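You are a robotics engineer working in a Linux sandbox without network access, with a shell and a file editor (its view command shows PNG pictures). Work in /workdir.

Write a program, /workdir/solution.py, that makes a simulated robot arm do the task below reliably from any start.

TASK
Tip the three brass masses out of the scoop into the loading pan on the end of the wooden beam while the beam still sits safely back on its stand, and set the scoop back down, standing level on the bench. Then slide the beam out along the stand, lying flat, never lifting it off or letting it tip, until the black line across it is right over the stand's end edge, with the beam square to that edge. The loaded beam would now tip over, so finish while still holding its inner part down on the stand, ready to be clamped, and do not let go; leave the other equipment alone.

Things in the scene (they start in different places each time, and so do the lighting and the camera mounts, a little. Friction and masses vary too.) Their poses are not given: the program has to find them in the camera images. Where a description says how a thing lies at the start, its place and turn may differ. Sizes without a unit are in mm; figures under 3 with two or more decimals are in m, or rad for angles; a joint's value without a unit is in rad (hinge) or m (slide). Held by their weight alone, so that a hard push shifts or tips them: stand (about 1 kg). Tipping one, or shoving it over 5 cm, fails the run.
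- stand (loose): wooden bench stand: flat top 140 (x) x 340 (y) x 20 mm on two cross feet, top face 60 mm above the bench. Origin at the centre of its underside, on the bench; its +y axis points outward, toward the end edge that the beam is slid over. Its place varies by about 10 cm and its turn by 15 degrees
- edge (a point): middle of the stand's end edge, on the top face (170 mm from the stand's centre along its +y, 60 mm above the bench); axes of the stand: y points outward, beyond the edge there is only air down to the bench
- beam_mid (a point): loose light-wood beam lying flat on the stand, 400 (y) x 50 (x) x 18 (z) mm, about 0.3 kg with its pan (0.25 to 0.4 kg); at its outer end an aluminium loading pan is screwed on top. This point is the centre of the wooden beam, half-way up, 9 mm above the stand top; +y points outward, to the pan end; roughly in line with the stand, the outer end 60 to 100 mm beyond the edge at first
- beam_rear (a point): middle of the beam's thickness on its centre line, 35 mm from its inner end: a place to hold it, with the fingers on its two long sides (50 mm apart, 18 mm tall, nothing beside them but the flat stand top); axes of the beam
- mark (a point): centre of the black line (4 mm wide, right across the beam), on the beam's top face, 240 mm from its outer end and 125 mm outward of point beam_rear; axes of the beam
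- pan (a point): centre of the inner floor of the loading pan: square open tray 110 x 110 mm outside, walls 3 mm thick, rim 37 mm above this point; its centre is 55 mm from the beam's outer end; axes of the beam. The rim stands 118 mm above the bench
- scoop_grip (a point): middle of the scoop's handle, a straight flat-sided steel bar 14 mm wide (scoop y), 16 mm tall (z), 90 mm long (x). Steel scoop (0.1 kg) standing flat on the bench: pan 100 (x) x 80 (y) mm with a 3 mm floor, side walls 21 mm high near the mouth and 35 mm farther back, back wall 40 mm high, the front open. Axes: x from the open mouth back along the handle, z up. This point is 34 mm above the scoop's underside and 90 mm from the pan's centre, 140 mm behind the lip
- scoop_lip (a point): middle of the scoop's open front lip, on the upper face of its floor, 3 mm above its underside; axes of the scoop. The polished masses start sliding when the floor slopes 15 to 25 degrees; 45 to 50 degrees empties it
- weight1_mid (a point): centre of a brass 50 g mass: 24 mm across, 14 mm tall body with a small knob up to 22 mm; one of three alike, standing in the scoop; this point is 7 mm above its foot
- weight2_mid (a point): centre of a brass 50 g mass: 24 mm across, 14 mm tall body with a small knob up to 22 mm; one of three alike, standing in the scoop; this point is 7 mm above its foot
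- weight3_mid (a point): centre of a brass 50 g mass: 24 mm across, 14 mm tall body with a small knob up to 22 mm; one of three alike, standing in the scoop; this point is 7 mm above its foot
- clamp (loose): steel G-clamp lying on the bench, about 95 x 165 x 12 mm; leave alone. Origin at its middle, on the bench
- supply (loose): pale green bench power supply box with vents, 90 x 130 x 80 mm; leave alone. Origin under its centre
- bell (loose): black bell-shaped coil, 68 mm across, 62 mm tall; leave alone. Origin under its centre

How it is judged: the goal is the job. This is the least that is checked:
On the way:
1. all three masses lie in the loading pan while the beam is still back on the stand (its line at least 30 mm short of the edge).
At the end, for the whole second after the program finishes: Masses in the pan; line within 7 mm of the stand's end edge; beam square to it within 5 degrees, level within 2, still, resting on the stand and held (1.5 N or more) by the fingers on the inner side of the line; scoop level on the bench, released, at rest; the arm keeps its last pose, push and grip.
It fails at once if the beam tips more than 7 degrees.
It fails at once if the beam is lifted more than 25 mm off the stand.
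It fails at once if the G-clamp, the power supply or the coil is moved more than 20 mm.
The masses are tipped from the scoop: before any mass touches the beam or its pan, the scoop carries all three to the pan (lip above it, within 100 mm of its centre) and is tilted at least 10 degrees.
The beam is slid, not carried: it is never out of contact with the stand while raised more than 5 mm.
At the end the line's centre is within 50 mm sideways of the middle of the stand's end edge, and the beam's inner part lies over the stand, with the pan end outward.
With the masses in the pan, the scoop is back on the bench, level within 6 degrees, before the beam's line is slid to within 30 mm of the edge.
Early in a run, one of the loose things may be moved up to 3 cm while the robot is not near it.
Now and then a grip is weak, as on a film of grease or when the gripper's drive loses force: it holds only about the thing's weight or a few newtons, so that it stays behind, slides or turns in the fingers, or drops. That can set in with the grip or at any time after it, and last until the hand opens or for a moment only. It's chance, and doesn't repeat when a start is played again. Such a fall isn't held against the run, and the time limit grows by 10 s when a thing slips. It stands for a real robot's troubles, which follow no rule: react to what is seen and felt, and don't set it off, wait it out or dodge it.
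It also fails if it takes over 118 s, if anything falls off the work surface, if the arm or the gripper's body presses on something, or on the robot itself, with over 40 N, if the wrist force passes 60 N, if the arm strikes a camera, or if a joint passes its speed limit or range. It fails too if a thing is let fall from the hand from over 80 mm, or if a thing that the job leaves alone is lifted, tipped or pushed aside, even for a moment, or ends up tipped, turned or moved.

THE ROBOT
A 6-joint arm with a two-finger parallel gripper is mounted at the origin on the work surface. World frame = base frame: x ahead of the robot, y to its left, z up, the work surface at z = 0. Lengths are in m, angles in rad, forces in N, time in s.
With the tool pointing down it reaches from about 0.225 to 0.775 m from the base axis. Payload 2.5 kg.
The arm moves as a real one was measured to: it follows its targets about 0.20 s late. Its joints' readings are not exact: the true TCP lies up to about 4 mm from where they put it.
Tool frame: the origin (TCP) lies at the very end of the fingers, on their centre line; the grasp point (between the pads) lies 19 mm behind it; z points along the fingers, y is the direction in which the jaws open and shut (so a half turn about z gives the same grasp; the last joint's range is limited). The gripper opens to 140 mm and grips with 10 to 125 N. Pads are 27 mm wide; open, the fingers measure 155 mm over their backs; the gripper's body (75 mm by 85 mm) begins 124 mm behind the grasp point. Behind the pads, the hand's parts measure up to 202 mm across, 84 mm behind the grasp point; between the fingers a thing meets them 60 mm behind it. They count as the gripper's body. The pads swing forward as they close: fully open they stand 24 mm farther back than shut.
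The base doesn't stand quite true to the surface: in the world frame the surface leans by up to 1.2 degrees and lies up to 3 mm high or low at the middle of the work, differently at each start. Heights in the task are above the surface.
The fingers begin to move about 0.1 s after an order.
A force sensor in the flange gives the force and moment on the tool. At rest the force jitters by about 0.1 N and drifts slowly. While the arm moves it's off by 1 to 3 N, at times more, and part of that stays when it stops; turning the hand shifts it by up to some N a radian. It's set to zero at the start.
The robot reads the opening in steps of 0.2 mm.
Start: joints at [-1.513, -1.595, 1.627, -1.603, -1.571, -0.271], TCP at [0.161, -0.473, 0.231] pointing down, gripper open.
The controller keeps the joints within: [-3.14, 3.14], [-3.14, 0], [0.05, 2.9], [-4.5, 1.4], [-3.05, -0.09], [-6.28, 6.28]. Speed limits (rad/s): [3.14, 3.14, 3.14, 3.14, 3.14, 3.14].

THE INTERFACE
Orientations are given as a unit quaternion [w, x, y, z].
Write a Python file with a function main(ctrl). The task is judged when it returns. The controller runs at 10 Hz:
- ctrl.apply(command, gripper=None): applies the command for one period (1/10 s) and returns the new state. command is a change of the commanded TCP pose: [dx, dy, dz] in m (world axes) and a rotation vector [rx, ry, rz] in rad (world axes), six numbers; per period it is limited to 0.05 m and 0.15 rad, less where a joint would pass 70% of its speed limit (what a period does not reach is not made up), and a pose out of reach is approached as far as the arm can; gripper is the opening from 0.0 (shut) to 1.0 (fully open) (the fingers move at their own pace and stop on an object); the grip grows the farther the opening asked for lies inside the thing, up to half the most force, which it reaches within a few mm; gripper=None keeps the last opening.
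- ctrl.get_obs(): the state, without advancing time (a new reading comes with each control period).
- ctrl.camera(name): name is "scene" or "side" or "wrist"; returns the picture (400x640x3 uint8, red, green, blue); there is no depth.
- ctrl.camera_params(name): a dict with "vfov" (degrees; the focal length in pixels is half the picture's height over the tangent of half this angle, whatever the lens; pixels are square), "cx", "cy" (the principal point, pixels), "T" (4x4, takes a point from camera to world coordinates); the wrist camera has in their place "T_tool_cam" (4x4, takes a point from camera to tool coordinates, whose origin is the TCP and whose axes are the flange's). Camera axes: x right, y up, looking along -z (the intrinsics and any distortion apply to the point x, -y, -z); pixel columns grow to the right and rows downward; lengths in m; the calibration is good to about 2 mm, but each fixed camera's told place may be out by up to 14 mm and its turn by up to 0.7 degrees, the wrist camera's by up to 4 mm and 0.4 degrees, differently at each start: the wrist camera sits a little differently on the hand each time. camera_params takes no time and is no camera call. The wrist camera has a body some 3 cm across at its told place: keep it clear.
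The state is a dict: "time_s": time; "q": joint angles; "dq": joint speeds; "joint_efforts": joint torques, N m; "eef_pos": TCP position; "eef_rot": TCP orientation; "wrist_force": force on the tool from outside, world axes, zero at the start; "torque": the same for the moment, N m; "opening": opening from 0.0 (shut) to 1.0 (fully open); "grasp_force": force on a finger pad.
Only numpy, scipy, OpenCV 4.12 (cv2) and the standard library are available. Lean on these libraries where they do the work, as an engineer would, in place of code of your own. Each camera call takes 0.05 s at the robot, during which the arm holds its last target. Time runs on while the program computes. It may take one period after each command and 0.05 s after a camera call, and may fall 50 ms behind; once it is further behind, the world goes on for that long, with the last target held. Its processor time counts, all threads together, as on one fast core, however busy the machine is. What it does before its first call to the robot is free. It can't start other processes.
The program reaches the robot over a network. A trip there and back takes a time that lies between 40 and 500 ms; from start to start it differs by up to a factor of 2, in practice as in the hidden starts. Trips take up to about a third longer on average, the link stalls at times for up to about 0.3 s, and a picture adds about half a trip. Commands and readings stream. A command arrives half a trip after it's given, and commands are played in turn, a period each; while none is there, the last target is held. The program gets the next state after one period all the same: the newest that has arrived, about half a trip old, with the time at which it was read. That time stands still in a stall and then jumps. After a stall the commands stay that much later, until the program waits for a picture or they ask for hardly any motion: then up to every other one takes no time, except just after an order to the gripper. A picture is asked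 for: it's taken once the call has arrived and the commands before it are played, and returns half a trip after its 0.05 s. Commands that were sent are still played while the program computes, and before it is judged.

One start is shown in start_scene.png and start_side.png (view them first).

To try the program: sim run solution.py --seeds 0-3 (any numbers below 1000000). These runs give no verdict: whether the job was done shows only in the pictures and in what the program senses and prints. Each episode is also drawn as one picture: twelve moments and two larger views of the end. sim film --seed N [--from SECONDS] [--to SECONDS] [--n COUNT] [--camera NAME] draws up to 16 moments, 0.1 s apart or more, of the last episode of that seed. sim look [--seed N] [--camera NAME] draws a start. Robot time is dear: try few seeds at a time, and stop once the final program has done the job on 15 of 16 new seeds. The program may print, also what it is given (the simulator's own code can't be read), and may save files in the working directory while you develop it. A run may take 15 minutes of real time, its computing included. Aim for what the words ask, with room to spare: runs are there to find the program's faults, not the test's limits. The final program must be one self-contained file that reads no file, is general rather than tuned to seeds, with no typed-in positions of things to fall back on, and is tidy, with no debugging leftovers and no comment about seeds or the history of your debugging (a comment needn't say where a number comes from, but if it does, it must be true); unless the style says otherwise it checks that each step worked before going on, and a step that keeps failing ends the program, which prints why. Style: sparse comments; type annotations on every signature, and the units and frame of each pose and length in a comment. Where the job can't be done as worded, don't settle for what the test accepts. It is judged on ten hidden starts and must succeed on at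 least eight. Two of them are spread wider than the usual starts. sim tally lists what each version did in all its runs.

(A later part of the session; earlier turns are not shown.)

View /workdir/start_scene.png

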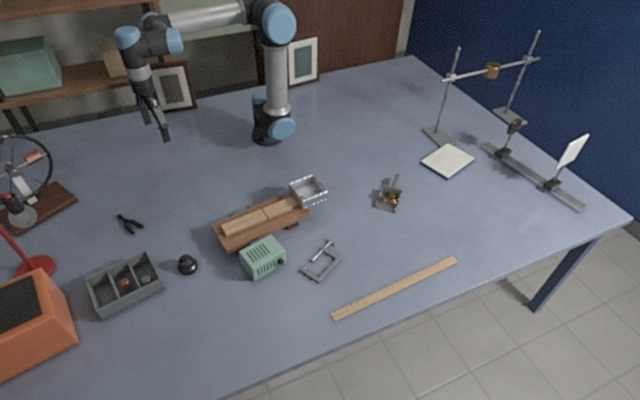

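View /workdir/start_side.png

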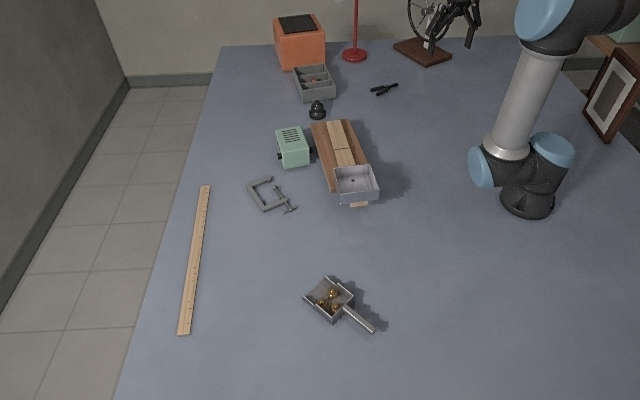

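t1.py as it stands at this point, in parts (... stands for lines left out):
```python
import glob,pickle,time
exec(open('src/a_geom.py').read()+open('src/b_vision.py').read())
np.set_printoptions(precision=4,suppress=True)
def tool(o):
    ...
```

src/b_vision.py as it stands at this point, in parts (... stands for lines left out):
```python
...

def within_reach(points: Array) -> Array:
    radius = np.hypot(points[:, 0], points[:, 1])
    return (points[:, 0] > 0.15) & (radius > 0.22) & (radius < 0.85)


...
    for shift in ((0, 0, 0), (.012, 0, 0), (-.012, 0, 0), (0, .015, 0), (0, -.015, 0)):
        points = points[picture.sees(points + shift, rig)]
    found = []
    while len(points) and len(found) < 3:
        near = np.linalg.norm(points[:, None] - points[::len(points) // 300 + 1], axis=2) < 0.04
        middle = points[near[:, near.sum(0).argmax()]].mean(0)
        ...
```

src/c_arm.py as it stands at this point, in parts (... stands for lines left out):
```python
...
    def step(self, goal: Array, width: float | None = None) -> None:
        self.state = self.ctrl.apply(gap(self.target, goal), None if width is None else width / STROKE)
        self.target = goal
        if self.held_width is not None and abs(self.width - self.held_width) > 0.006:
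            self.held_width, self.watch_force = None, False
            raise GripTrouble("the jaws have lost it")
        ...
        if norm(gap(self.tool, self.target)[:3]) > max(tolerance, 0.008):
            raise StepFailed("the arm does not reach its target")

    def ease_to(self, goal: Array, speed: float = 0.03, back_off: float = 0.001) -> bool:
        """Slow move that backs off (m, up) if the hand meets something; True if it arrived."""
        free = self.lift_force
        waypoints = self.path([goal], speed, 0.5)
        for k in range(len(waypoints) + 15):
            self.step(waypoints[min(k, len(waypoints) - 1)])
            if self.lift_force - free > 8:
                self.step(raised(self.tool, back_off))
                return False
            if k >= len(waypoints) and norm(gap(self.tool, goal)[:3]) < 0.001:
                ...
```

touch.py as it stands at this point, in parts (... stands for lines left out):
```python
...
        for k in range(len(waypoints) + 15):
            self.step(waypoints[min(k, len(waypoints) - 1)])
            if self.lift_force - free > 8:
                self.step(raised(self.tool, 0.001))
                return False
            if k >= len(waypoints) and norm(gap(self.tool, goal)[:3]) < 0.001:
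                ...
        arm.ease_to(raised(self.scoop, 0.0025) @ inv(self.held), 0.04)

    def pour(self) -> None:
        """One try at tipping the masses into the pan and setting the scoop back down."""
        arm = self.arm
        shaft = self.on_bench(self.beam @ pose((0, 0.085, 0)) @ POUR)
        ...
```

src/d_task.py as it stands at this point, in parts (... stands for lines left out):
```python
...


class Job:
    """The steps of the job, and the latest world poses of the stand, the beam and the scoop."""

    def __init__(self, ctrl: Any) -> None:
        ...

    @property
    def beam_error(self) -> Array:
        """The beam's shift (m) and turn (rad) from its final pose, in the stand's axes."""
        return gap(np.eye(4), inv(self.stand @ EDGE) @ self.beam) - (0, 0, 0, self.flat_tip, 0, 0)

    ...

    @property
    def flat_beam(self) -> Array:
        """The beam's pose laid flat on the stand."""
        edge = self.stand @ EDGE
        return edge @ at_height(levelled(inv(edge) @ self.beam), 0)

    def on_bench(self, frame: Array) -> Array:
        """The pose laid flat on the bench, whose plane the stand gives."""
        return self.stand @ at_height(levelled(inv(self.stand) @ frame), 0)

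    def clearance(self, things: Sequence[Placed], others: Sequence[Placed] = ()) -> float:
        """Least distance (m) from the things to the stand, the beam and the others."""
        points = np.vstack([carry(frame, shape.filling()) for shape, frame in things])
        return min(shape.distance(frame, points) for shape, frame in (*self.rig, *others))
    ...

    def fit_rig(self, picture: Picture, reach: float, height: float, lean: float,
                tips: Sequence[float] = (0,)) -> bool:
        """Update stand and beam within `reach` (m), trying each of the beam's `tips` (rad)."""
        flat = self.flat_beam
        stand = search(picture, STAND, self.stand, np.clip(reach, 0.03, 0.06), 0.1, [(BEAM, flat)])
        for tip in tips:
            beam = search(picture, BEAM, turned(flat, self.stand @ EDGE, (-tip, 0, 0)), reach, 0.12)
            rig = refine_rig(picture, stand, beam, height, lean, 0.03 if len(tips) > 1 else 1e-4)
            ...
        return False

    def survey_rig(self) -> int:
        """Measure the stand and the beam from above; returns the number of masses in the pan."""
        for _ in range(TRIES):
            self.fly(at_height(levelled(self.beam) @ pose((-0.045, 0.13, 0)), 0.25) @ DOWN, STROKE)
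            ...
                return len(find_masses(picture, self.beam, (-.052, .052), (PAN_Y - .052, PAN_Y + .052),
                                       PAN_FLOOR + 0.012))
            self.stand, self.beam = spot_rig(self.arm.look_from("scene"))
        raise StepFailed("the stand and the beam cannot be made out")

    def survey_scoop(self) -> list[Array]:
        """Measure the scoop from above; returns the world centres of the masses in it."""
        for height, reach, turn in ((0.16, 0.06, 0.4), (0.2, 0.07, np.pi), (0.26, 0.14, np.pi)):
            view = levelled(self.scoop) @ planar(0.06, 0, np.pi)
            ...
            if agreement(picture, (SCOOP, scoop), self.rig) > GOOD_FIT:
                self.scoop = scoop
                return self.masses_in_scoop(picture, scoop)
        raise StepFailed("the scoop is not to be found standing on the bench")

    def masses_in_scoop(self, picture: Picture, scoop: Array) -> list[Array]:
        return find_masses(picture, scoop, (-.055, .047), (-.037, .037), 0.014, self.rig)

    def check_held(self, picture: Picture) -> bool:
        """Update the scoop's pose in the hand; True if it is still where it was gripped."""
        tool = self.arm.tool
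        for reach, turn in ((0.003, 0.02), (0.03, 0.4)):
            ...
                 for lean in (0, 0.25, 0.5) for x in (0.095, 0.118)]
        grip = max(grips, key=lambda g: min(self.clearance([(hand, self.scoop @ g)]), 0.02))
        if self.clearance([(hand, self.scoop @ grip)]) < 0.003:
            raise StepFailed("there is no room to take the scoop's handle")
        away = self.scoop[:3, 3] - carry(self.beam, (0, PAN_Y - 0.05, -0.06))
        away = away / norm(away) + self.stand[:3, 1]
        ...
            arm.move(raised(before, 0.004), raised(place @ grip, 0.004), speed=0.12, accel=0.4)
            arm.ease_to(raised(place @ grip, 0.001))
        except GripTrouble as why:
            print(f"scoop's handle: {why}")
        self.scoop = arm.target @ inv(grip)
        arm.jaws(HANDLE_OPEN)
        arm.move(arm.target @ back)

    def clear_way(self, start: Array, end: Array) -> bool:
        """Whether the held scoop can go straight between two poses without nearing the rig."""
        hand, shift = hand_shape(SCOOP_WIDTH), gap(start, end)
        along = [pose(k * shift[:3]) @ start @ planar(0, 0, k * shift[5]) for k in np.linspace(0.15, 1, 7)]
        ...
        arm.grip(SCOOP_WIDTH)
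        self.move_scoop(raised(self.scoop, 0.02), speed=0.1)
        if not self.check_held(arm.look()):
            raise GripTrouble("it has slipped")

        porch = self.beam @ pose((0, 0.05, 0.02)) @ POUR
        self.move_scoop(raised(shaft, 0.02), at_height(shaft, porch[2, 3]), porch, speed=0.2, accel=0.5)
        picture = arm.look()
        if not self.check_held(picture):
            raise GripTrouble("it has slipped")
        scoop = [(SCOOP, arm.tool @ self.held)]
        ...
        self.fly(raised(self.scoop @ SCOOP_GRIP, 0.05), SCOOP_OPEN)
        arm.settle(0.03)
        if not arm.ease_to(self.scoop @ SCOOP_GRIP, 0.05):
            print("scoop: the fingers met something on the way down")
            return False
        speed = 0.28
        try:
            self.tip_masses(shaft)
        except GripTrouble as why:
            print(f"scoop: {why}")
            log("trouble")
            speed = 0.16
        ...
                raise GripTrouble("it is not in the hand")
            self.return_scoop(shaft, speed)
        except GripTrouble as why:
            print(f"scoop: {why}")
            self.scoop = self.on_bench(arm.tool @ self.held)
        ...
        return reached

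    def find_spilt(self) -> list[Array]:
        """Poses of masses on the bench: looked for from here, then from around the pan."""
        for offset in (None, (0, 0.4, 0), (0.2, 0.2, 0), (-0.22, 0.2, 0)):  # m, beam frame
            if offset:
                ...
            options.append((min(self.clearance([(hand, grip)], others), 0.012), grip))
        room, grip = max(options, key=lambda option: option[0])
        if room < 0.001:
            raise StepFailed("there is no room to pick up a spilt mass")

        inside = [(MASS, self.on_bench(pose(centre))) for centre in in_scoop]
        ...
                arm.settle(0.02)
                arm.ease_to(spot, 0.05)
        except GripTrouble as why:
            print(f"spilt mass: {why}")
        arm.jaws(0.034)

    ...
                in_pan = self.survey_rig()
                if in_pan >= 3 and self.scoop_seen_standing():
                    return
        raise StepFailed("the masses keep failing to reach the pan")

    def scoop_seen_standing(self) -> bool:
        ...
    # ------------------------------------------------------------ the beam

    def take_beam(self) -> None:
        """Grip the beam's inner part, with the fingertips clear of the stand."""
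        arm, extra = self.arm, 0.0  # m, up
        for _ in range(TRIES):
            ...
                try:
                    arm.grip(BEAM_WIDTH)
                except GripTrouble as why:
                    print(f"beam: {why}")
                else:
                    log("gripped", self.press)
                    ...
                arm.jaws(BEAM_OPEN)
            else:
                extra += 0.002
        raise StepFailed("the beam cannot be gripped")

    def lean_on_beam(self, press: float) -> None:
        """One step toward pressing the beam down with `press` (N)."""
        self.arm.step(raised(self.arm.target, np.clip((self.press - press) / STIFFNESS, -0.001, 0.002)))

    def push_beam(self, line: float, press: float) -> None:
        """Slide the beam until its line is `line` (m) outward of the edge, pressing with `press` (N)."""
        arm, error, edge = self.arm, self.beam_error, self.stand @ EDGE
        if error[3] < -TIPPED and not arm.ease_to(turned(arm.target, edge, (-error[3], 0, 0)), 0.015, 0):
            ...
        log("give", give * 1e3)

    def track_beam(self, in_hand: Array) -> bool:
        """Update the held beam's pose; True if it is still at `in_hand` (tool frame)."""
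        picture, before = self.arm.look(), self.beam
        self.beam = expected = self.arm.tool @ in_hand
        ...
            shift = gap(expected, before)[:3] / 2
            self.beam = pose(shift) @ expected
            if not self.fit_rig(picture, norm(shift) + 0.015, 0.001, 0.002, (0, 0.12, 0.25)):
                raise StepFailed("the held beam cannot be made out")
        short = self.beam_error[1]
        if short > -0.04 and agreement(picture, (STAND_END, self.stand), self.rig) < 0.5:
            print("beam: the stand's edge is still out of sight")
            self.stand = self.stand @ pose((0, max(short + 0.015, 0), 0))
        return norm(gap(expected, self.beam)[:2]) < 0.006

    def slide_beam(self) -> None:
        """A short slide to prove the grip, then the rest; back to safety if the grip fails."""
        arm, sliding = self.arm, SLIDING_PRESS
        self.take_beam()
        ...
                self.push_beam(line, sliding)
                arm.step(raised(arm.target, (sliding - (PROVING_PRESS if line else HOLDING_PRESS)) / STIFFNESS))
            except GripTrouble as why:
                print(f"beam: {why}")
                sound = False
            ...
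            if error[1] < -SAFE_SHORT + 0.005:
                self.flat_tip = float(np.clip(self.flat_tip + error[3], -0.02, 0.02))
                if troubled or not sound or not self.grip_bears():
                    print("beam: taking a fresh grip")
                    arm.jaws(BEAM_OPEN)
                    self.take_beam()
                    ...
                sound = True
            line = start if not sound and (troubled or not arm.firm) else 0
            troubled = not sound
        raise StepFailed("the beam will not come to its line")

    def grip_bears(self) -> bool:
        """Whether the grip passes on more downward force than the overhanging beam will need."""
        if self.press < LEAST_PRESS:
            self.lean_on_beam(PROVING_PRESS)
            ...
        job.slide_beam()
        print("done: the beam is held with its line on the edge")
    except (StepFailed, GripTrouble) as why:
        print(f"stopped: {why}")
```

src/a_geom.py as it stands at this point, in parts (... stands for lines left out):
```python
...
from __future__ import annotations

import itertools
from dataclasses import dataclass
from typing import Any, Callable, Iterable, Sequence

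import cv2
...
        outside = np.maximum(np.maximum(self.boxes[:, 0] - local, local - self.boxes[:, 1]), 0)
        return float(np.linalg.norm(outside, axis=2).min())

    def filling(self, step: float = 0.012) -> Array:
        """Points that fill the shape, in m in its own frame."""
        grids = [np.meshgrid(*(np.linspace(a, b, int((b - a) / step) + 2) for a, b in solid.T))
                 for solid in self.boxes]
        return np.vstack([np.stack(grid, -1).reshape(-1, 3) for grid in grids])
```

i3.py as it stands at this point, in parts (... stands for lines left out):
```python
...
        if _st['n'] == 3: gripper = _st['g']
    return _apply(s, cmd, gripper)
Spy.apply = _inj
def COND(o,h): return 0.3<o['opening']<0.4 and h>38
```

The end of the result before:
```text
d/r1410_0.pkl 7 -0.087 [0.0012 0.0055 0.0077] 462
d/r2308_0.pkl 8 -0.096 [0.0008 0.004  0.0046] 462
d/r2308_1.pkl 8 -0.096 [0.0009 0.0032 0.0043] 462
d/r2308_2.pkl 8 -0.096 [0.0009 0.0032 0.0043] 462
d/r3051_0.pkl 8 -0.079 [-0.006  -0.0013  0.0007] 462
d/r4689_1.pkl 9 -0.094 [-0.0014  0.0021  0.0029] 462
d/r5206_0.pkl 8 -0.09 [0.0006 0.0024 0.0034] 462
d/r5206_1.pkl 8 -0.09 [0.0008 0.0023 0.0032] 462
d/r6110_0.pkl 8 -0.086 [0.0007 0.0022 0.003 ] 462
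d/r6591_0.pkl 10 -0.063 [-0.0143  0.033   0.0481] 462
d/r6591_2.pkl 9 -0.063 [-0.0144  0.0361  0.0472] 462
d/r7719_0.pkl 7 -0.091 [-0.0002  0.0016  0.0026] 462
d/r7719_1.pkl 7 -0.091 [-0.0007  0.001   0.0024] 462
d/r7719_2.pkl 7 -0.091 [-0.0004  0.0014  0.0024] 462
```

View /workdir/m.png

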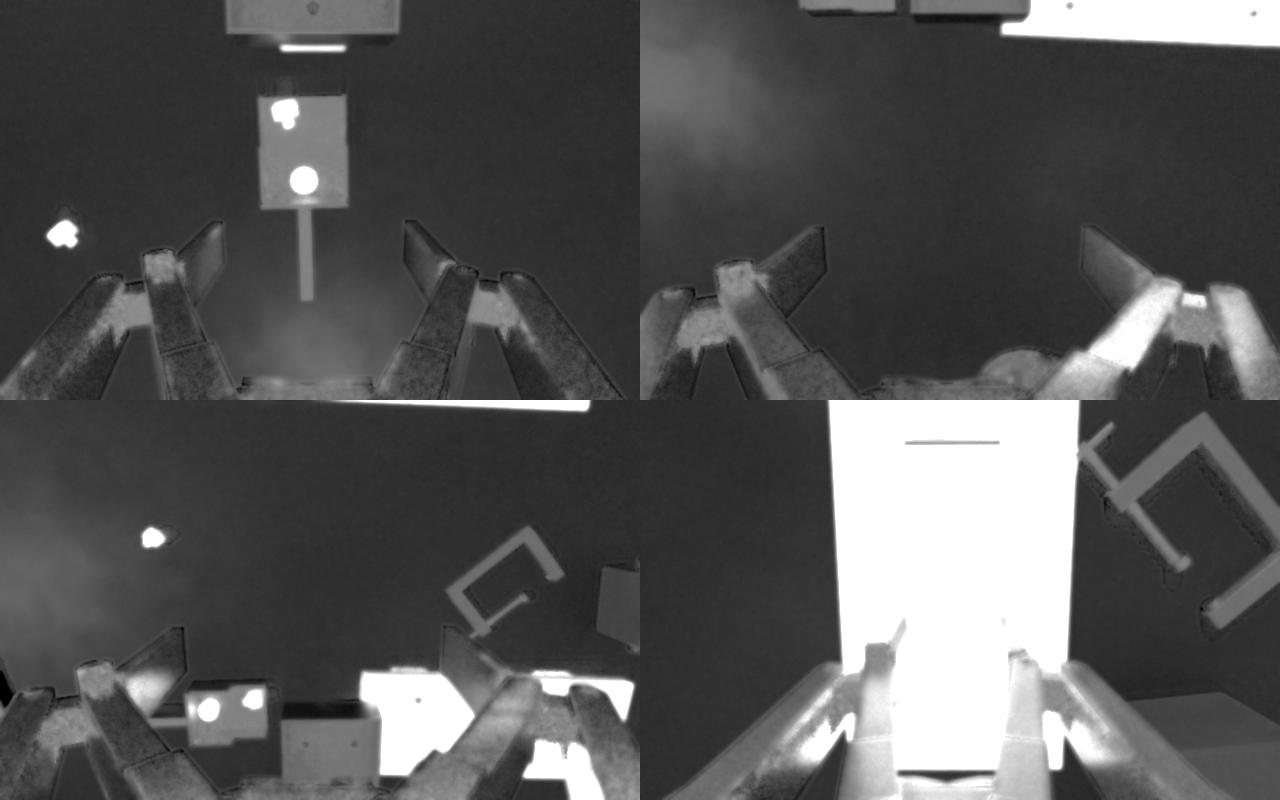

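```bash
cd /workdir; python3 - <<'E'
s=open('src/b_vision.py').read()
s=s.replace("(radius < 0.85)","(radius < 0.86)").replace("len(found) < 3","len(found) < 5")
s=s.rstrip()+'''


def bare_bench(picture: Picture, points: Array) -> bool:
    """Whether no outline of a thing crosses these world points on the bench."""
    slope = np.hypot(*(cv2.Sobel(picture.warmth, cv2.CV_32F, *d, scale=1 / 8) for d in ((1, 0), (0, 1))))
    u, v = picture.pixels(points).T
    return bool((map_coordinates(slope, (v, u), order=1) > 0.01).mean() < 0.02)


'''
open('src/b_vision.py','w').write(s)
s=open('src/c_arm.py').read()
s=s.replace("raised(self.tool, back_off)","raised(self.tool, 0.001)").replace(", back_off: float = 0.001","").replace("backs off (m, up) if","at `speed` (m/s) backs off if").replace("Slow move that at `speed` (m/s) backs off","Slow move, at `speed` (m/s), that backs off")
open('src/c_arm.py','w').write(s)
E
cat > src/d_task.py <<'E'
# ---------------------------------------------------------------- task

TRIES = 4
MASSES = 3
GOOD_FIT = 0.65  # least share of an outline that must lie on edges of the picture
TRAVEL_Z = 0.17  # m, world; TCP height that clears everything in the work area
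CARRY_Z = 0.032  # m, the scoop's underside above the bench on its way
SCOOP_WIDTH, HANDLE_WIDTH, BEAM_WIDTH = 0.08, 0.014, 0.05  # m
SCOOP_OPEN, HANDLE_OPEN, BEAM_OPEN = 0.104, 0.04, 0.066  # m, jaws on the way in
MASS_OPEN, MASS_RELEASE = 0.044, 0.034  # m, jaws on the way in and out
SLIDING_PRESS = 1.5  # N, down on the beam; much more could drag the stand along
PROVING_PRESS, HOLDING_PRESS = 12.0, 9.5  # N, down on the beam at rest
LEAST_PRESS = 6.0  # N, enough to keep the overhanging beam flat
TIPPED = 0.02  # rad
PROVING_SLIDE = 0.01  # m
SAFE_SHORT = 0.13  # m; with its line this far short of the edge, the loaded beam lies by itself

# TCP in the scoop frame: across its side walls, at the loaded scoop's centre of mass.
SCOOP_GRIP = planar(0.02, 0, np.pi, 0.005 + tip_z(SCOOP_WIDTH)) @ DOWN
# Scoop frame: the plane in which it can slide and turn between the pads.
SLIP_PLANE = pose((0.02, 0, 0.025), (np.pi / 2, 0, 0))
# Scoop frame, m: where the open fingertips come down beside it.
FINGER_SPOTS = np.array([(x, s * y, 0.006) for s in SIDES
                         for x in np.linspace(0, .04, 21) for y in np.linspace(.052, .068, 9)])
# Level scoop in the beam frame: at rim height, its lip over the pan and toward the stand.
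POUR = planar(0, PAN_Y + 0.062, np.pi / 2, PAN_RIM)
# TCP in the mass frame.
MASS_GRIP = pose((0, 0, 0.003 + tip_z(2 * MASS_RADIUS))) @ DOWN
# TCP in the beam frame: near enough to the line for the wrist camera to see it.
BEAM_GRIP = planar(0, -0.112, np.pi / 2, 0.005 + tip_z(BEAM_WIDTH)) @ DOWN


class Job:
    """The steps of the job, and the latest world poses of the stand, the beam and the scoop."""

    def __init__(self, ctrl: Any) -> None:
        self.arm = Arm(ctrl)
        self.arm.calibrate()
        picture = self.arm.look_from("side")
        self.stand, self.beam = spot_rig(picture)
        self.scoop = spot_scoop(picture, self.rig)
        self.held = inv(SCOOP_GRIP)  # scoop in the tool frame
        self.crowded = False  # something lies where the fingers would come down beside the scoop
        self.dropped = False  # the scoop has fallen from the hand at some time
        self.free_force = 0.0  # N, upward wrist force with nothing touched
        self.flat_tip = 0.0  # rad, the tip that the camera reads for a beam lying flat

    @property
    def rig(self) -> list[Placed]:
        return [(STAND, self.stand), (BEAM, self.beam)]

    @property
    def beam_error(self) -> Array:
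        """The beam's shift (m) and turn (rad) from its final pose, in the stand's axes."""
        return gap(np.eye(4), inv(self.stand @ EDGE) @ self.beam) - (0, 0, 0, self.flat_tip, 0, 0)

    @property
    def flat_beam(self) -> Array:
        """The beam's pose laid flat on the stand."""
        edge = self.stand @ EDGE
        return edge @ at_height(levelled(inv(edge) @ self.beam), 0)

    @property
    def press(self) -> float:
        return self.arm.lift_force - self.free_force

    def on_bench(self, frame: Array) -> Array:
        """The pose laid flat on the bench, whose plane the stand gives."""
        return self.stand @ at_height(levelled(inv(self.stand) @ frame), 0)

    def clearance(self, things: Sequence[Placed], others: Sequence[Placed] = ()) -> float:
        """Least distance (m) from the things to the stand, the beam and the others."""
        points = np.vstack([carry(frame, shape.filling) for shape, frame in things])
        return min(shape.distance(frame, points) for shape, frame in (*self.rig, *others))

    def fly(self, goal: Array, width: float | None = None) -> None:
        """Go to a TCP pose over the top of everything, setting the jaws to `width` (m)."""
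        here = self.arm.target
        if norm(gap(here, goal)[:2]) < 0.02 and norm(gap(here, goal)[3:]) < 0.1:
            self.arm.move(goal, width=width)
            return
        if here[2, 3] < TRAVEL_Z - 0.02:
            self.arm.move(at_height(here, TRAVEL_Z))
        self.arm.move(at_height(goal, max(goal[2, 3], TRAVEL_Z)), goal, width=width)

    # ------------------------------------------------------------ looking

    def fit_rig(self, picture: Picture, reach: float, height: float, lean: float,
                tips: Sequence[float] = (0,)) -> bool:
        """Update stand and beam within `reach` (m), trying each of the beam's `tips` (rad).

        `height` (m) and `lean` (rad) say how far off the stand's present ones may be.
        """
        flat = self.flat_beam
        stand = search(picture, STAND, self.stand, np.clip(reach, 0.03, 0.06), 0.1, [(BEAM, flat)])
        for tip in tips:
            beam = search(picture, BEAM, turned(flat, self.stand @ EDGE, (-tip, 0, 0)), reach, 0.12)
            rig = refine_rig(picture, stand, beam, height, lean, 0.03 if len(tips) > 1 else 1e-4)
            stand_fit, beam_fit = (agreement(picture, thing, rig) for thing in rig)
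            log("rig", rig[0][1], inv(rig[0][1] @ EDGE) @ rig[1][1], stand_fit, beam_fit, self.press, picture=picture, things=rig)
            if stand_fit > 0.55 and beam_fit > 0.78:
                self.stand, self.beam = rig[0][1], rig[1][1]
                return True
        return False

    def survey_rig(self) -> int:
        """Measure the stand and the beam from above; returns the number of masses in the pan."""
        for attempt in range(TRIES):
            if attempt > 1:
                self.stand, self.beam = spot_rig(self.arm.look_from(("scene", "side")[attempt % 2]))
            view = levelled(self.beam) @ pose((-0.045, 0.13 - 0.03 * attempt, 0))
            self.fly(at_height(view, 0.25) @ DOWN, STROKE)
            picture = self.arm.look()
            if self.fit_rig(picture, 0.06 + 0.01 * attempt, 0.006, 0.015):
                inside = (-.052, .052), (PAN_Y - .052, PAN_Y + .052)
                return len(find_masses(picture, self.beam, *inside, PAN_FLOOR + MASS_RADIUS))
        raise StepFailed("the stand and the beam cannot be made out")

    def survey_scoop(self) -> list[Array]:
        """Measure the scoop from above; returns the world centres of the masses in it."""
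        for height, reach, turn in ((0.16, 0.06, 0.4), (0.2, 0.07, np.pi), (0.26, 0.14, np.pi)):
            view = levelled(self.scoop) @ planar(0.06, 0, np.pi)
            self.fly(at_height(view, height) @ DOWN, SCOOP_OPEN)
            picture = self.arm.look()
            scoop = search(picture, SCOOP, self.on_bench(self.scoop), reach, turn, self.rig)
            scoop = refine_one(picture, SCOOP, scoop, (.01, .01, .002, .002, .002, .05), self.rig)
            log("scoop", scoop, inv(self.stand) @ scoop, agreement(picture, (SCOOP, scoop), self.rig), picture=picture, things=[(SCOOP, scoop)])
            if agreement(picture, (SCOOP, scoop), self.rig) > GOOD_FIT:
                self.scoop = scoop
                self.crowded = not bare_bench(picture, carry(scoop, FINGER_SPOTS))
                return find_masses(picture, scoop, (-.055, .047), (-.037, .037), 0.014, self.rig)
        raise StepFailed("the scoop is not to be found standing on the bench")

    def check_held(self, picture: Picture) -> bool:
        """Update the scoop's pose in the hand; True if it is still where it was gripped."""
        tool = self.arm.tool
        for reach, turn in ((0.003, 0.02), (0.03, 0.4)):
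            scoop = search(picture, SCOOP, tool @ self.held, reach, turn, plane=SLIP_PLANE)
            scoop = refine_one(picture, SCOOP, scoop, (.003, .003, .003, .01, .02, .01))
            fit = agreement(picture, (SCOOP, scoop))
            if fit > 0.8:
                break
        slip = gap(np.eye(4), SCOOP_GRIP @ inv(tool) @ scoop)
        log("held", SCOOP_GRIP @ inv(tool) @ scoop, fit, reach, picture=picture, things=[(SCOOP, scoop)])
        # Unseen, it is taken to hang as low as the pads could hold it.
        self.held = inv(tool) @ scoop if fit > GOOD_FIT else inv(SCOOP_GRIP) @ pose((0, 0, -0.028))
        return fit > GOOD_FIT and norm(slip[:3]) < 0.008 and norm(slip[3:]) < 0.1

    def check_pan(self, picture: Picture) -> None:
        """Update the beam's pose from the part of its pan that shows beyond the held scoop."""
        scoop = [(SCOOP, self.arm.tool @ self.held)]
        beam = search(picture, BEAM, self.beam, 0.04, 0.1, scoop)
        beam = refine_one(picture, BEAM, beam, (.01, .01, .001, .001, .001, .01), scoop)
        old, new = (agreement(picture, (BEAM, frame), scoop) for frame in (self.beam, beam))
        log("pan", inv(self.beam) @ beam, old, new, picture=picture, things=[(BEAM, beam)] + scoop)
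        if new > max(old, GOOD_FIT):
            self.beam = beam

    # ------------------------------------------------------------ the scoop

    def scoop_room(self, scoop: Array) -> float:
        """Clearance (m) to the stand and the beam when the scoop is taken at this pose and lifted."""
        hand = (hand_shape(SCOOP_OPEN), scoop @ SCOOP_GRIP)
        return self.clearance([hand] + [(SCOOP, raised(scoop, z)) for z in (0, 0.04, 0.08)])

    def draw_scoop_out(self) -> bool:
        """Pull the scoop by its handle to where the hand has room; True if the grip held."""
        arm, hand = self.arm, hand_shape(HANDLE_OPEN)
        grips = [pose((x, 0, 0.034), (0, lean, 0)) @ planar(0, 0, np.pi, -0.012) @ DOWN  # scoop frame
                 for lean in (0, 0.25, 0.5) for x in (0.095, 0.118)]
        grip = max(grips, key=lambda g: min(self.clearance([(hand, self.scoop @ g)]), 0.02))
        if self.clearance([(hand, self.scoop @ grip)]) < 0.003:
            raise StepFailed("there is no room to take the scoop's handle")
        away = self.scoop[:3, 3] - carry(self.beam, (0, PAN_Y - 0.05, -EDGE[2, 3]))
        away = away / norm(away) + self.stand[:3, 1] + self.scoop[:3, 0]
        places = [pose(d * away / norm(away)) @ self.scoop for d in np.arange(0.06, 0.24, 0.02)]
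        place = next((p for p in places if self.scoop_room(p) > 0.03), places[-1])
        back = pose((0, 0, -0.12))
        self.fly(self.scoop @ grip @ back, HANDLE_OPEN)
        arm.move(self.scoop @ grip, speed=0.15)
        arm.settle(0.001)
        held = True
        try:
            arm.grip(HANDLE_WIDTH)
            arm.move(raised(arm.target, 0.004), raised(place @ grip, 0.004), speed=0.12, accel=0.4)
            arm.ease_to(raised(place @ grip, 0.001))
        except GripTrouble as why:
            print(f"scoop's handle: {why}")
            held = False
        self.scoop = arm.target @ inv(grip)
        arm.jaws(HANDLE_OPEN)
        arm.move(arm.target @ back)
        return held

    def clear_way(self, start: Array, end: Array) -> bool:
        """Whether the held scoop can go straight between two poses without nearing the rig."""
        hand, shift = hand_shape(SCOOP_WIDTH), gap(start, end)
        along = [pose(k * shift[:3]) @ start @ planar(0, 0, k * shift[5]) for k in np.linspace(0.1, 1, 8)]
        return all(self.clearance([(SCOOP, p), (hand, p @ SCOOP_GRIP)]) > 0.025 for p in along)

    def move_scoop(self, *poses: Array, speed: float, accel: float = 0.9) -> None:
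        self.arm.move(*[p @ inv(self.held) for p in poses], speed=speed, accel=accel)

    def tip_masses(self, foot: Array) -> None:
        """Take the scoop, carry it low to the bench pose `foot`, raise it and tip it over the pan."""
        arm = self.arm
        self.held = inv(SCOOP_GRIP)
        arm.grip(SCOOP_WIDTH)
        self.move_scoop(raised(self.scoop, 0.022), speed=0.1)
        if not self.check_held(arm.look()):
            raise GripTrouble("it has slipped")

        before_pan = self.beam @ pose((0, 0.05, 0.02)) @ POUR
        self.move_scoop(raised(self.scoop, CARRY_Z), raised(foot, CARRY_Z), at_height(foot, before_pan[2, 3]),
                        before_pan, speed=0.2, accel=0.5)
        picture = arm.look()
        if not self.check_held(picture):
            raise GripTrouble("it has slipped")
        self.check_pan(picture)

        def tilted(angle: float, lip_above_rim: float) -> Array:  # rad, m
            level = raised(self.beam @ POUR, lip_above_rim)
            return turned(level, level @ LIP, (0, -angle, 0))

        self.move_scoop(tilted(0.03, 0.016), tilted(0.2, 0.004), speed=0.15, accel=0.6)
        self.move_scoop(tilted(0.4, -0.004), tilted(0.6, -0.004), speed=0.08)
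        self.move_scoop(tilted(0.75, 0), tilted(0.9, 0.008), speed=0.14)
        arm.step(arm.target)

    def return_scoop(self, foot: Array, speed: float) -> None:
        """Bring the scoop back by way of the bench pose `foot` and stand it where it was."""
        arm, here = self.arm, self.arm.target @ self.held
        arm.watch_force = False
        way = [raised(self.scoop, CARRY_Z)]
        if here[2, 3] > way[0][2, 3] + 0.01:
            way.insert(0, raised(foot, CARRY_Z))
            if norm(gap(here, foot)[:2]) > 0.005:
                top = (self.beam @ POUR)[2, 3] + 0.035
                way = [at_height(here, max(here[2, 3] + 0.015, top)), at_height(foot, top), *way]
        if len(way) > 1 or norm(gap(here, self.scoop)[:2]) > 0.01:
            self.move_scoop(*way, speed=speed, accel=2.5 * speed)
        self.check_held(arm.look())
        arm.ease_to(raised(self.scoop, 0.003) @ inv(self.held), 0.04)

    def pour(self) -> None:
        """One try at tipping the masses into the pan and setting the scoop back down."""
        arm = self.arm
        foot = self.on_bench(self.beam @ pose((0, 0.085, 0)) @ POUR)
        if not self.clear_way(raised(self.scoop, CARRY_Z), raised(foot, CARRY_Z)):
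            foot = self.scoop
        self.fly(raised(self.scoop @ SCOOP_GRIP, 0.05), SCOOP_OPEN)
        arm.settle(0.03)
        if not arm.ease_to(self.scoop @ SCOOP_GRIP, 0.05):
            print("scoop: the fingers met something on the way down")
            return
        speed = 0.28
        try:
            self.tip_masses(foot)
        except GripTrouble as why:
            print(f"scoop: {why}")
            log("trouble")
            speed = 0.16
        if arm.holding:
            try:
                self.return_scoop(foot, speed)
            except GripTrouble as why:
                print(f"scoop: {why}")
        if not arm.holding:
            self.scoop, self.dropped = self.on_bench(arm.tool @ self.held), True
        arm.jaws(SCOOP_OPEN)

    def find_spilt(self) -> list[Array]:
        """Poses of masses on the bench: looked for from here, then from around the pan."""
        for offset in (None, (-0.02, 0.4, 0), (0.15, 0.25, 0), (-0.18, 0.25, 0)):  # m, beam frame
            if offset:
                view = levelled(self.beam) @ pose(offset)
                view[:2, 3] *= min(1, 0.75 / norm(view[:2, 3]))
                self.fly(at_height(view, 0.26) @ DOWN, STROKE)
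            picture = self.arm.look()
            below = self.on_bench(pose(picture.eye))
            spilt = []
            for centre in find_masses(picture, below, (-.35, .35), (-.35, .35), 0.011, self.rig):
                x, y, _ = carry(inv(self.scoop), centre)
                if within_reach(centre[None])[0] and not (-0.057 < x < 0.05 and abs(y) < 0.04):
                    spilt.append(self.on_bench(pose(centre)))
            log("spilt", spilt, picture=picture, things=[(SCOOP, self.scoop)])
            if spilt:
                return spilt
        return []

    def gather_mass(self, spilt: Sequence[Array], in_scoop: Sequence[Array]) -> None:
        """One try at putting a spilt mass (world poses) back among those `in_scoop` (world points)."""
        arm, hand = self.arm, hand_shape(MASS_OPEN)
        options = []
        for mass, turn in itertools.product(spilt, (0, 0.5, -0.5, 1, -1, 1.5)):
            grip = mass @ planar(0, 0, yaw_of(self.scoop) + np.pi + turn) @ MASS_GRIP
            others = [(SCOOP, self.scoop)] + [(MASS, other) for other in spilt if other is not mass]
            options.append((min(self.clearance([(hand, grip)], others), 0.012), grip))
        room, grip = max(options, key=lambda option: option[0])
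        if room < 0.001:
            raise StepFailed("there is no room to pick up a spilt mass")

        inside = [(MASS, self.on_bench(pose(centre))) for centre in in_scoop]
        spots = [self.scoop @ planar(x, y, np.pi, z) for z in (0.006, 0.03)
                 for x in (0.025, 0.01, -0.005, -0.02) for y in (0, 0.008, -0.008)]
        releasing = hand_shape(MASS_RELEASE)
        free = (s for s in spots if self.clearance([(MASS, s), (releasing, s @ MASS_GRIP)], inside) > 0.002)
        spot = next(free, spots[-1]) @ MASS_GRIP
        self.fly(raised(grip, 0.045), MASS_OPEN)
        arm.settle(0.02)
        try:
            if arm.ease_to(grip, 0.05):
                arm.grip(2 * MASS_RADIUS, 0.012)
                way = [raised(grip, 0.05), raised(spot, 0.05)]
                if all(self.clearance([(hand, p)]) > 0.01 for p in arm.path(way, 0.4, 1)):
                    arm.move(*way, speed=0.25)
                else:
                    self.fly(way[1])
                arm.settle(0.02)
                arm.ease_to(spot, 0.05)
        except GripTrouble as why:
            print(f"spilt mass: {why}")
        arm.jaws(MASS_RELEASE)

    def load_pan(self) -> None:
        in_pan = self.survey_rig()
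        poured = drawn_out = False
        for _ in range(3 * TRIES):
            in_scoop = self.survey_scoop()
            if poured and len(in_scoop) < MASSES:
                in_pan = self.survey_rig()
            poured = False
            log("count", in_pan, len(in_scoop), self.scoop_room(self.scoop), self.crowded)
            if in_pan >= MASSES and not in_scoop:
                return
            if in_pan + len(in_scoop) < MASSES and self.scoop_room(self.scoop) > 0.012:
                if spilt := self.find_spilt():
                    self.gather_mass(spilt, in_scoop)
                    continue
                if not in_scoop and in_pan == MASSES - 1 and not self.dropped:
                    print("two masses show in the pan and none elsewhere: one is taken to lie on another")
                    return
                if not in_scoop:
                    raise StepFailed("a mass is missing, and is not to be seen within reach")
            if self.scoop_room(self.scoop) <= 0.012 or (self.crowded and not drawn_out):
                drawn_out = self.draw_scoop_out()
            else:
                self.pour()
                poured = True
        raise StepFailed("the masses keep failing to reach the pan")

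    # ------------------------------------------------------------ the beam

    def take_beam(self) -> None:
        """Grip the beam's inner part, with the fingertips clear of the stand."""
        arm, higher = self.arm, 0.0  # m
        for _ in range(TRIES):
            self.fly(raised(self.flat_beam @ BEAM_GRIP, 0.035), BEAM_OPEN)
            if not self.fit_rig(arm.look(), 0.02, 0.002, 0.003):
                self.survey_rig()
                continue
            if arm.ease_to(raised(self.beam @ BEAM_GRIP, higher)):
                self.free_force = arm.lift_force
                try:
                    arm.grip(BEAM_WIDTH)
                    log("gripped", self.press)
                    if self.press < 14:
                        return
                except GripTrouble as why:
                    print(f"beam: {why}")
                arm.jaws(BEAM_OPEN)
            higher += 0.002
        raise StepFailed("the beam cannot be gripped")

    def lean_on_beam(self, press: float) -> None:
        """One step toward pressing the beam down with `press` (N)."""
        self.arm.step(raised(self.arm.target, np.clip((self.press - press) / STIFFNESS, -0.001, 0.002)))

    def push_beam(self, line: float, press: float) -> None:
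        """Slide the beam until its line is `line` (m) outward of the edge, pressing with `press` (N)."""
        arm, error, edge = self.arm, self.beam_error, self.stand @ EDGE
        here, goal = self.flat_beam, edge @ pose((error[0] if line else 0, line, 0))
        if error[3] < -TIPPED:
            # A tipped beam rides on the edge while the hand keeps its height.
            here = turned(here, edge, (error[3], 0, 0))
            goal = turned(goal, edge, (error[3] * (error[1] + BEAM_GRIP[1, 3]) / (line + BEAM_GRIP[1, 3]), 0, 0))
        self.lean_on_beam(press)
        give = 0.0  # m, up
        for k, waypoint in enumerate(arm.path([goal @ inv(here) @ arm.target], 0.05, 0.15)):
            if k > 6:  # until then the force reading predates the lean
                give += np.clip(9e-6 * (self.press - press), -1e-4, 3e-4)
            arm.step(raised(waypoint, give))
        arm.step(raised(arm.target, (press - (PROVING_PRESS if line else HOLDING_PRESS)) / STIFFNESS))
        log("give", give * 1e3)

    def track_beam(self, in_hand: Array) -> bool:
        """Update the held beam's pose; True if it is still at `in_hand` (tool frame)."""
        picture, before = self.arm.look(), self.beam
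        self.beam = expected = self.arm.tool @ in_hand
        if not self.fit_rig(picture, 0.012, 0.001, 0.002, (0, 0.07, 0.14, 0.2, 0.27)):
            shift = gap(expected, before)[:3] / 2
            self.beam = pose(shift) @ expected
            if not self.fit_rig(picture, norm(shift) + 0.015, 0.001, 0.002, (0, 0.1, 0.2, 0.3)):
                raise StepFailed("the held beam cannot be made out")
        line = self.beam_error[1]
        if line > -0.015 and agreement(picture, (STAND_END, self.stand), self.rig) < 0.5:
            print("beam: the stand's edge is still out of sight")
            self.stand = self.stand @ pose((0, line + 0.015, 0))
        return norm(gap(expected, self.beam)[:2]) < 0.006

    def grip_bears(self) -> bool:
        """Whether the grip passes on more downward force than the overhanging beam will need."""
        if self.press < LEAST_PRESS:
            self.lean_on_beam(PROVING_PRESS)
            self.arm.look()
        return self.press > LEAST_PRESS and self.arm.firm

    def slide_beam(self) -> None:
        """A short slide to prove the grip, then the rest; back to safety if the grip fails."""
        arm, sliding = self.arm, SLIDING_PRESS
        self.take_beam()
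        start = min(self.beam_error[1], -SAFE_SHORT - PROVING_SLIDE)
        line = start + PROVING_SLIDE  # m, where the line is to go, outward of the edge
        troubled = False
        for _ in range(3 * TRIES):
            in_hand, stand = inv(arm.tool) @ self.beam, self.stand
            sound = arm.watch_force = arm.firm
            try:
                self.push_beam(line, sliding)
            except GripTrouble as why:
                print(f"beam: {why}")
                sound = False
            arm.watch_force = False
            sound = self.track_beam(in_hand) and sound and arm.firm
            error = self.beam_error
            tipped = error[3] < -TIPPED
            if abs(error[1]) < 0.003 and abs(error[0]) < 0.02 and abs(error[5]) < 0.03 and not tipped:
                if self.press < LEAST_PRESS:
                    self.lean_on_beam(HOLDING_PRESS)
                return
            if sound and norm(gap(stand, self.stand)[:2]) > 0.008:
                print("beam: the stand came along; pressing less")
                sliding = -1.0
            if error[1] < -SAFE_SHORT + 0.005:
                if troubled or not sound or not self.grip_bears():
                    print("beam: taking a fresh grip")
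                    arm.jaws(BEAM_OPEN)
                    self.take_beam()
                    line, troubled = start + PROVING_SLIDE, False
                else:
                    self.flat_tip += error[3]
                    line = 0
            elif tipped or (not sound and (troubled or not arm.firm)):
                if error[3] < -0.2 and not arm.firm:
                    print("beam: its pan rests on the bench; gripping it again")
                    arm.jaws(BEAM_OPEN)
                    arm.grip(BEAM_WIDTH)
                print("beam: going back to where it lies by itself")
                line, troubled = start, True
            else:
                line, troubled = 0, not sound
        raise StepFailed("the beam will not come to its line")


def main(ctrl: Any) -> None:
    try:
        job = Job(ctrl)
        job.load_pan()
        job.slide_beam()
    except (StepFailed, GripTrouble) as why:
        print(f"stopped: {why}")
        return
    error = job.beam_error
    print(f"done: line {error[1] * 1e3:+.1f} mm from the edge, {np.degrees(error[5]):+.1f} degrees from square")
E
python3 - <<'E'
s=open('/workdir/src/a_geom.py').read()
s=s.replace('''    def filling(self, step: float = 0.012) -> Array:
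        """Points that fill the shape, in m in its own frame."""
        grids = [np.meshgrid(*(np.linspace(a, b, int((b - a) / step) + 2) for a, b in solid.T))''','''    @cached_property
    def filling(self) -> Array:
        """Points that fill the shape, in m in its own frame."""
        grids = [np.meshgrid(*(np.linspace(a, b, int((b - a) / 0.012) + 2) for a, b in solid.T))''')
s=s.replace("from dataclasses import dataclass\n","from functools import cached_property\n")
open('/workdir/src/a_geom.py','w').write(s)
s=open('/workdir/src/c_arm.py').read()
s=s.replace('''    @property
    def firm(''','''    @property
    def holding(self) -> bool:
        return self.held_width is not None

    @property
    def firm(''').replace("if self.held_width is not None and abs","if self.holding and abs")
open('/workdir/src/c_arm.py','w').write(s)
E
cat > build.sh <<'E'
cat src/[a-d]_*.py src/z_dev.py > dev.py
cat src/[a-d]_*.py | grep -v '^ *log(' > solution.py
E
sh build.sh
python3 - <<'E'
from t1 import *
for f in sorted(glob.glob('d/g*.pkl')):
    prm,sh=pickle.load(open(f,'rb')); r=[]
    for k,n in ((0,'scene'),(1,'side')):
        p=Picture(sh[k][1],prm[n],prm[n]['T']); st,be=spot_rig(p); r.append(be)
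    print(gap(*r)[[0,1,5]],spot_scoop(p,[(STAND,st),(BEAM,be)])[:2,3])
E
mk(){ cat src/[a-d]_*.py src/z_dev.py src/y_inject.py > $1; echo "def COND(o,h): return $2" >> $1; }
mk i3.py "0.3<o['opening']<0.4 and h>38"; sim run i3.py --seeds 4; sim run dev.py --seeds 8-10
```

```text
[-0.0227  0.0136  0.0081] [0.6174 0.1878]
[-0.0183  0.0147  0.    ] [0.6406 0.2525]
[-0.0393 -0.0025  0.0092] [0.5859 0.2118]
[0.0065 0.0121 0.001 ] [0.5959 0.3391]
[-0.0215  0.0025  0.0038] [0.6151 0.1272]
[0.0211 0.0076 0.0213] [0.5517 0.1609]
[ 0.0215  0.0061 -0.0016] [0.6902 0.2152]
[-0.0025 -0.0036 -0.014 ] [0.6229 0.2666]
[ 0.0315 -0.0081  0.0224] [0.6378 0.1957]
[ 0.0105  0.0183 -0.025 ] [0.6915 0.1512]
[-0.0072  0.0077 -0.0166] [0.5845 0.2679]
[ 0.0128 -0.01   -0.0222] [0.6035 0.3167]
seed 4: ran (59.63 s, 1.86 s of it while the program computed)
  peaks (forces smoothed over 0.04 s; joint_speed as a share of its limit): {'wrist_N': 11.49, 'joint_speed': 0.48}
  printed:
      4.6 rig (441.4 -30.6 1.5 | 0.18 -0.01 1.37) (1.0 -164.9 0.7 | -0.00 -0.00 -2.31) 0.907 0.937 0.043
      7.5 scoop (636.5 198.6 1.2 | 0.12 -0.16 101.64) (200.6 224.5 -1.2 | 0.00 0.00 100.26) 0.862
      7.5 count 0 3 0.047 False
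     12.7 held (-1.0 -0.4 0.5 | 0.04 0.65 0.11) 0.923 0.003
     15.8 held (-1.2 -0.4 1.0 | 0.08 0.60 0.07) 0.864 0.003
     15.8 pan (3.2 1.4 -0.1 | -0.00 -0.00 0.34) 0.559 0.869
     22.3 held (-1.1 -0.3 0.6 | 0.14 0.51 0.05) 0.914 0.003
     26.9 scoop (637.3 199.7 1.0 | 0.12 -0.16 101.29) (201.3 225.5 -1.3 | -0.00 0.01 99.91) 0.882
     29.7 rig (441.4 -30.4 1.8 | 0.22 -0.05 1.37) (1.0 -164.9 1.1 | -0.00 -0.00 -2.37) 0.906 0.939 -0.235
     29.7 count 3 0 0.048 False
     32.9 rig (442.0 -35.3 1.3 | 0.17 -0.04 1.44) (0.9 -163.9 1.5 | -0.00 -0.00 -2.39) 0.919 0.970 -0.033
     35.6 gripped 8.597
     36.4 give 0.000
     37.3 rig (441.5 -34.9 2.3 | 0.14 -0.03 1.26) (1.3 -155.0 0.2 | -0.36 0.00 0.13) 0.896 0.941 9.412
    INJECT 39.8833 [ 0.44263919 -0.04466523  0.07047321]
    beam: the grip has gone weak
     41.6 rig (441.7 -33.3 2.3 | 0.14 -0.04 1.29) (-1.9 -21.8 0.4 | -0.93 -0.02 -2.27) 0.911 0.628 -1.076
     41.7 rig (441.7 -33.5 2.3 | 0.14 -0.04 1.28) (-1.7 -22.8 1.2 | -4.11 -0.07 -1.96) 0.914 0.606 -1.076
     41.8 rig (441.8 -33.3 2.2 | 0.14 -0.04 1.30) (-1.7 -23.7 1.6 | -6.61 -0.10 -1.71) 0.911 0.588 -1.076
     41.8 rig (441.6 -27.2 2.5 | 0.13 -0.03 1.29) (-0.4 -34.8 12.5 | -16.27 -0.00 -0.00) 0.911 0.941 -1.076
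    beam: going back to where it lies by itself
     44.9 give 0.058
     45.9 rig (441.9 -42.7 2.4 | 0.11 -0.03 1.20) (-4.1 -135.6 -1.1 | 0.26 0.00 -1.29) 0.919 0.637 1.155
     46.0 rig (441.9 -42.1 2.3 | 0.11 -0.03 1.22) (-3.1 -139.5 5.9 | -2.73 -0.02 -1.02) 0.919 0.623 1.155
     46.0 rig (441.9 -44.1 2.3 | 0.11 -0.02 1.20) (-0.4 -146.3 26.0 | -9.92 0.01 0.10) 0.919 0.940 1.155
    beam: the stand came along; pressing less
    beam: taking a fresh grip
     49.1 rig (442.0 -35.3 1.3 | 0.06 -0.02 1.49) (-0.8 -159.2 1.3 | -0.00 -0.00 -0.29) 0.915 0.970 0.213
     51.7 gripped 8.633
     52.2 give 0.000
     53.3 rig (441.9 -35.7 1.3 | 0.05 -0.01 1.41) (-0.8 -154.2 0.8 | -0.52 0.00 0.13) 0.867 0.923 11.333
     56.9 give 0.372
     57.9 rig (441.6 -33.4 1.9 | 0.06 -0.01 1.20) (-0.4 -2.0 -0.3 | -0.90 0.00 0.16) 0.916 0.936 4.001
    done: line -2.0 mm from the edge, +0.2 degrees from square
    saved d/r7719_3.pkl
    grip force drops: [(46.5, 6)]
seed 4 drawn, picture: /workdir/pics/film_45_4.png
1 run
seed 8: ran (48.53 s, 1.26 s of it while the program computed)
  peaks (forces smoothed over 0.04 s; joint_speed as a share of its limit): {'wrist_N': 10.63, 'joint_speed': 0.53}
  printed:
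      4.9 rig (460.0 -88.5 -0.1 | -0.30 -0.12 11.52) (8.5 -165.1 -0.1 | -0.00 -0.00 -0.84) 0.914 0.933 -0.204
      7.9 scoop (592.3 226.1 -2.9 | -0.33 0.24 123.85) (192.5 281.9 -1.5 | -0.01 0.01 112.33) 0.884
      7.9 count 0 3 0.047 False
     13.8 held (-0.7 -0.2 2.2 | -0.07 0.87 0.27) 0.925 0.003
     17.1 held (-0.7 -0.2 2.6 | -0.01 0.08 0.28) 0.846 0.003
     17.1 pan (-0.5 0.9 0.5 | -0.00 -0.00 -0.38) 0.624 0.767
     24.0 held (-0.7 -0.1 2.2 | -0.08 0.96 0.25) 0.909 0.003
     29.1 scoop (592.1 226.4 -1.1 | -0.34 0.24 123.81) (192.3 282.3 0.3 | -0.01 0.01 112.29) 0.902
     32.1 rig (460.1 -88.0 0.3 | -0.03 -0.11 11.56) (8.3 -164.7 0.8 | -0.00 -0.00 -0.89) 0.924 0.944 0.007
     32.1 count 3 0 0.047 False
     35.5 rig (459.9 -89.9 -0.2 | -0.05 -0.11 11.47) (8.2 -164.8 -0.1 | -0.00 -0.00 -0.78) 0.934 0.981 0.154
     38.3 gripped 7.652
     39.0 give 0.000
     40.4 rig (459.6 -89.9 -0.6 | -0.06 -0.10 11.53) (8.6 -155.7 -0.1 | -0.19 -0.00 -0.06) 0.926 0.982 8.609
    beam: the grip has gone weak
     43.7 rig (459.9 -89.8 -0.7 | -0.07 -0.10 11.60) (4.1 -79.7 -0.0 | -0.21 -0.00 -0.11) 0.931 0.982 1.653
     45.8 give 0.077
     47.0 rig (459.8 -89.1 -0.9 | -0.07 -0.10 11.45) (-0.2 -1.1 -0.0 | -0.28 0.00 0.19) 0.932 0.978 7.753
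    done: line -1.1 mm from the edge, +0.2 degrees from square
    saved d/r7038_0.pkl
    grip force drops: [(42.2, 32)]
seed 9: ran (46.05 s, 1.33 s of it while the program computed)
  peaks (forces smoothed over 0.04 s; joint_speed as a share of its limit): {'wrist_N': 11.55, 'joint_speed': 0.5}
  printed:
      4.5 rig (570.5 -211.4 -0.6 | -0.26 -0.49 11.56) (7.8 -142.1 1.7 | -0.00 0.00 2.76) 0.910 0.908 -0.439
      7.5 scoop (688.5 120.5 -2.3 | -0.64 -0.12 115.52) (182.1 301.6 -1.6 | 0.01 -0.01 103.96) 0.866
      7.5 count 0 3 0.052 False
     13.3 held (0.3 -0.0 -0.4 | 0.12 0.15 -0.07) 0.907 0.003
     16.3 held (0.2 -0.1 -0.3 | 0.21 0.24 -0.05) 0.815 0.003
     16.4 pan (-0.6 0.9 0.0 | -0.00 -0.00 -0.19) 0.811 0.855
     22.9 held (0.2 -0.1 -0.5 | 0.14 0.39 -0.04) 0.875 0.003
     27.6 scoop (689.7 120.6 -1.8 | -0.64 -0.12 115.68) (183.2 301.4 -1.1 | 0.00 -0.00 104.13) 0.859
     30.6 rig (570.4 -211.8 -1.3 | -0.45 -0.35 11.51) (7.6 -142.4 2.0 | -0.00 0.00 2.83) 0.910 0.903 -0.461
     30.6 count 3 0 0.053 False
     33.9 rig (567.9 -212.8 -1.4 | -0.44 -0.35 11.53) (7.7 -143.1 1.4 | -0.00 0.00 2.84) 0.910 0.974 -0.293
     36.7 gripped 5.763
     37.6 give 0.000
     38.7 rig (568.2 -214.6 -1.3 | -0.42 -0.34 11.52) (7.7 -132.3 1.0 | -0.26 0.00 0.17) 0.916 0.979 8.838
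     41.9 give 0.375
     43.0 rig (568.1 -211.6 -1.6 | -0.43 -0.34 11.19) (-1.0 -3.2 1.1 | -0.56 0.00 0.22) 0.920 0.965 8.666
     43.5 give 0.000
     44.6 rig (568.0 -211.5 -1.6 | -0.43 -0.34 11.18) (-0.3 -0.1 1.3 | -0.42 0.00 0.03) 0.909 0.969 10.395
    done: line -0.1 mm from the edge, +0.0 degrees from square
    saved d/r7506_0.pkl
    grip force drops: []
seed 10: ran (45.01 s, 1.27 s of it while the program computed)
  peaks (forces smoothed over 0.04 s; joint_speed as a share of its limit): {'wrist_N': 9.44, 'joint_speed': 0.56}
  printed:
      4.4 rig (480.0 -143.2 0.4 | 0.83 0.03 2.41) (2.1 -174.0 1.0 | 0.00 -0.00 2.33) 0.920 0.945 0.046
      7.5 scoop (622.5 253.8 4.0 | 0.57 -0.82 117.05) (159.1 390.6 -2.1 | 0.01 -0.01 114.64) 0.838
      7.5 count 0 3 0.123 False
     12.9 held (-0.9 -0.2 -0.5 | -0.04 0.79 0.16) 0.937 0.003
     16.1 held (-0.9 -0.1 0.0 | -0.02 0.61 0.07) 0.865 0.003
     16.2 pan (3.2 -0.4 -0.5 | -0.01 -0.00 0.54) 0.758 0.805
     23.3 held (-1.0 -0.2 -0.6 | -0.05 0.89 0.13) 0.922 0.003
     28.0 scoop (623.6 254.7 3.9 | 0.56 -0.81 116.73) (160.1 391.6 -2.2 | -0.00 0.00 114.33) 0.876
     30.8 rig (480.0 -143.2 0.6 | 0.62 0.04 2.42) (2.1 -174.8 0.7 | -0.00 0.00 2.38) 0.918 0.934 -0.162
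     30.8 count 3 0 0.125 False
     34.0 rig (478.7 -146.0 0.9 | 0.58 0.04 2.40) (2.3 -175.4 -0.2 | -0.00 0.00 2.41) 0.909 0.974 0.135
     36.6 gripped 6.843
     37.3 give 0.000
     38.3 rig (478.4 -142.8 0.7 | 0.57 0.05 2.41) (2.4 -169.3 0.0 | -0.24 0.00 0.06) 0.923 0.973 8.921
     42.2 give -0.007
     43.3 rig (479.3 -145.3 0.3 | 0.56 0.05 2.35) (-0.9 2.9 -1.1 | -0.81 -0.00 -0.00) 0.934 0.957 5.191
    done: line +2.9 mm from the edge, -0.0 degrees from square
    saved d/r8043_0.pkl
    grip force drops: [(25.1, 41)]
seed 8 drawn, picture: /workdir/pics/film_48_8.png
seed 9 drawn, picture: /workdir/pics/film_48_9.png
seed 10 drawn, picture: /workdir/pics/film_48_10.png
3 run
```

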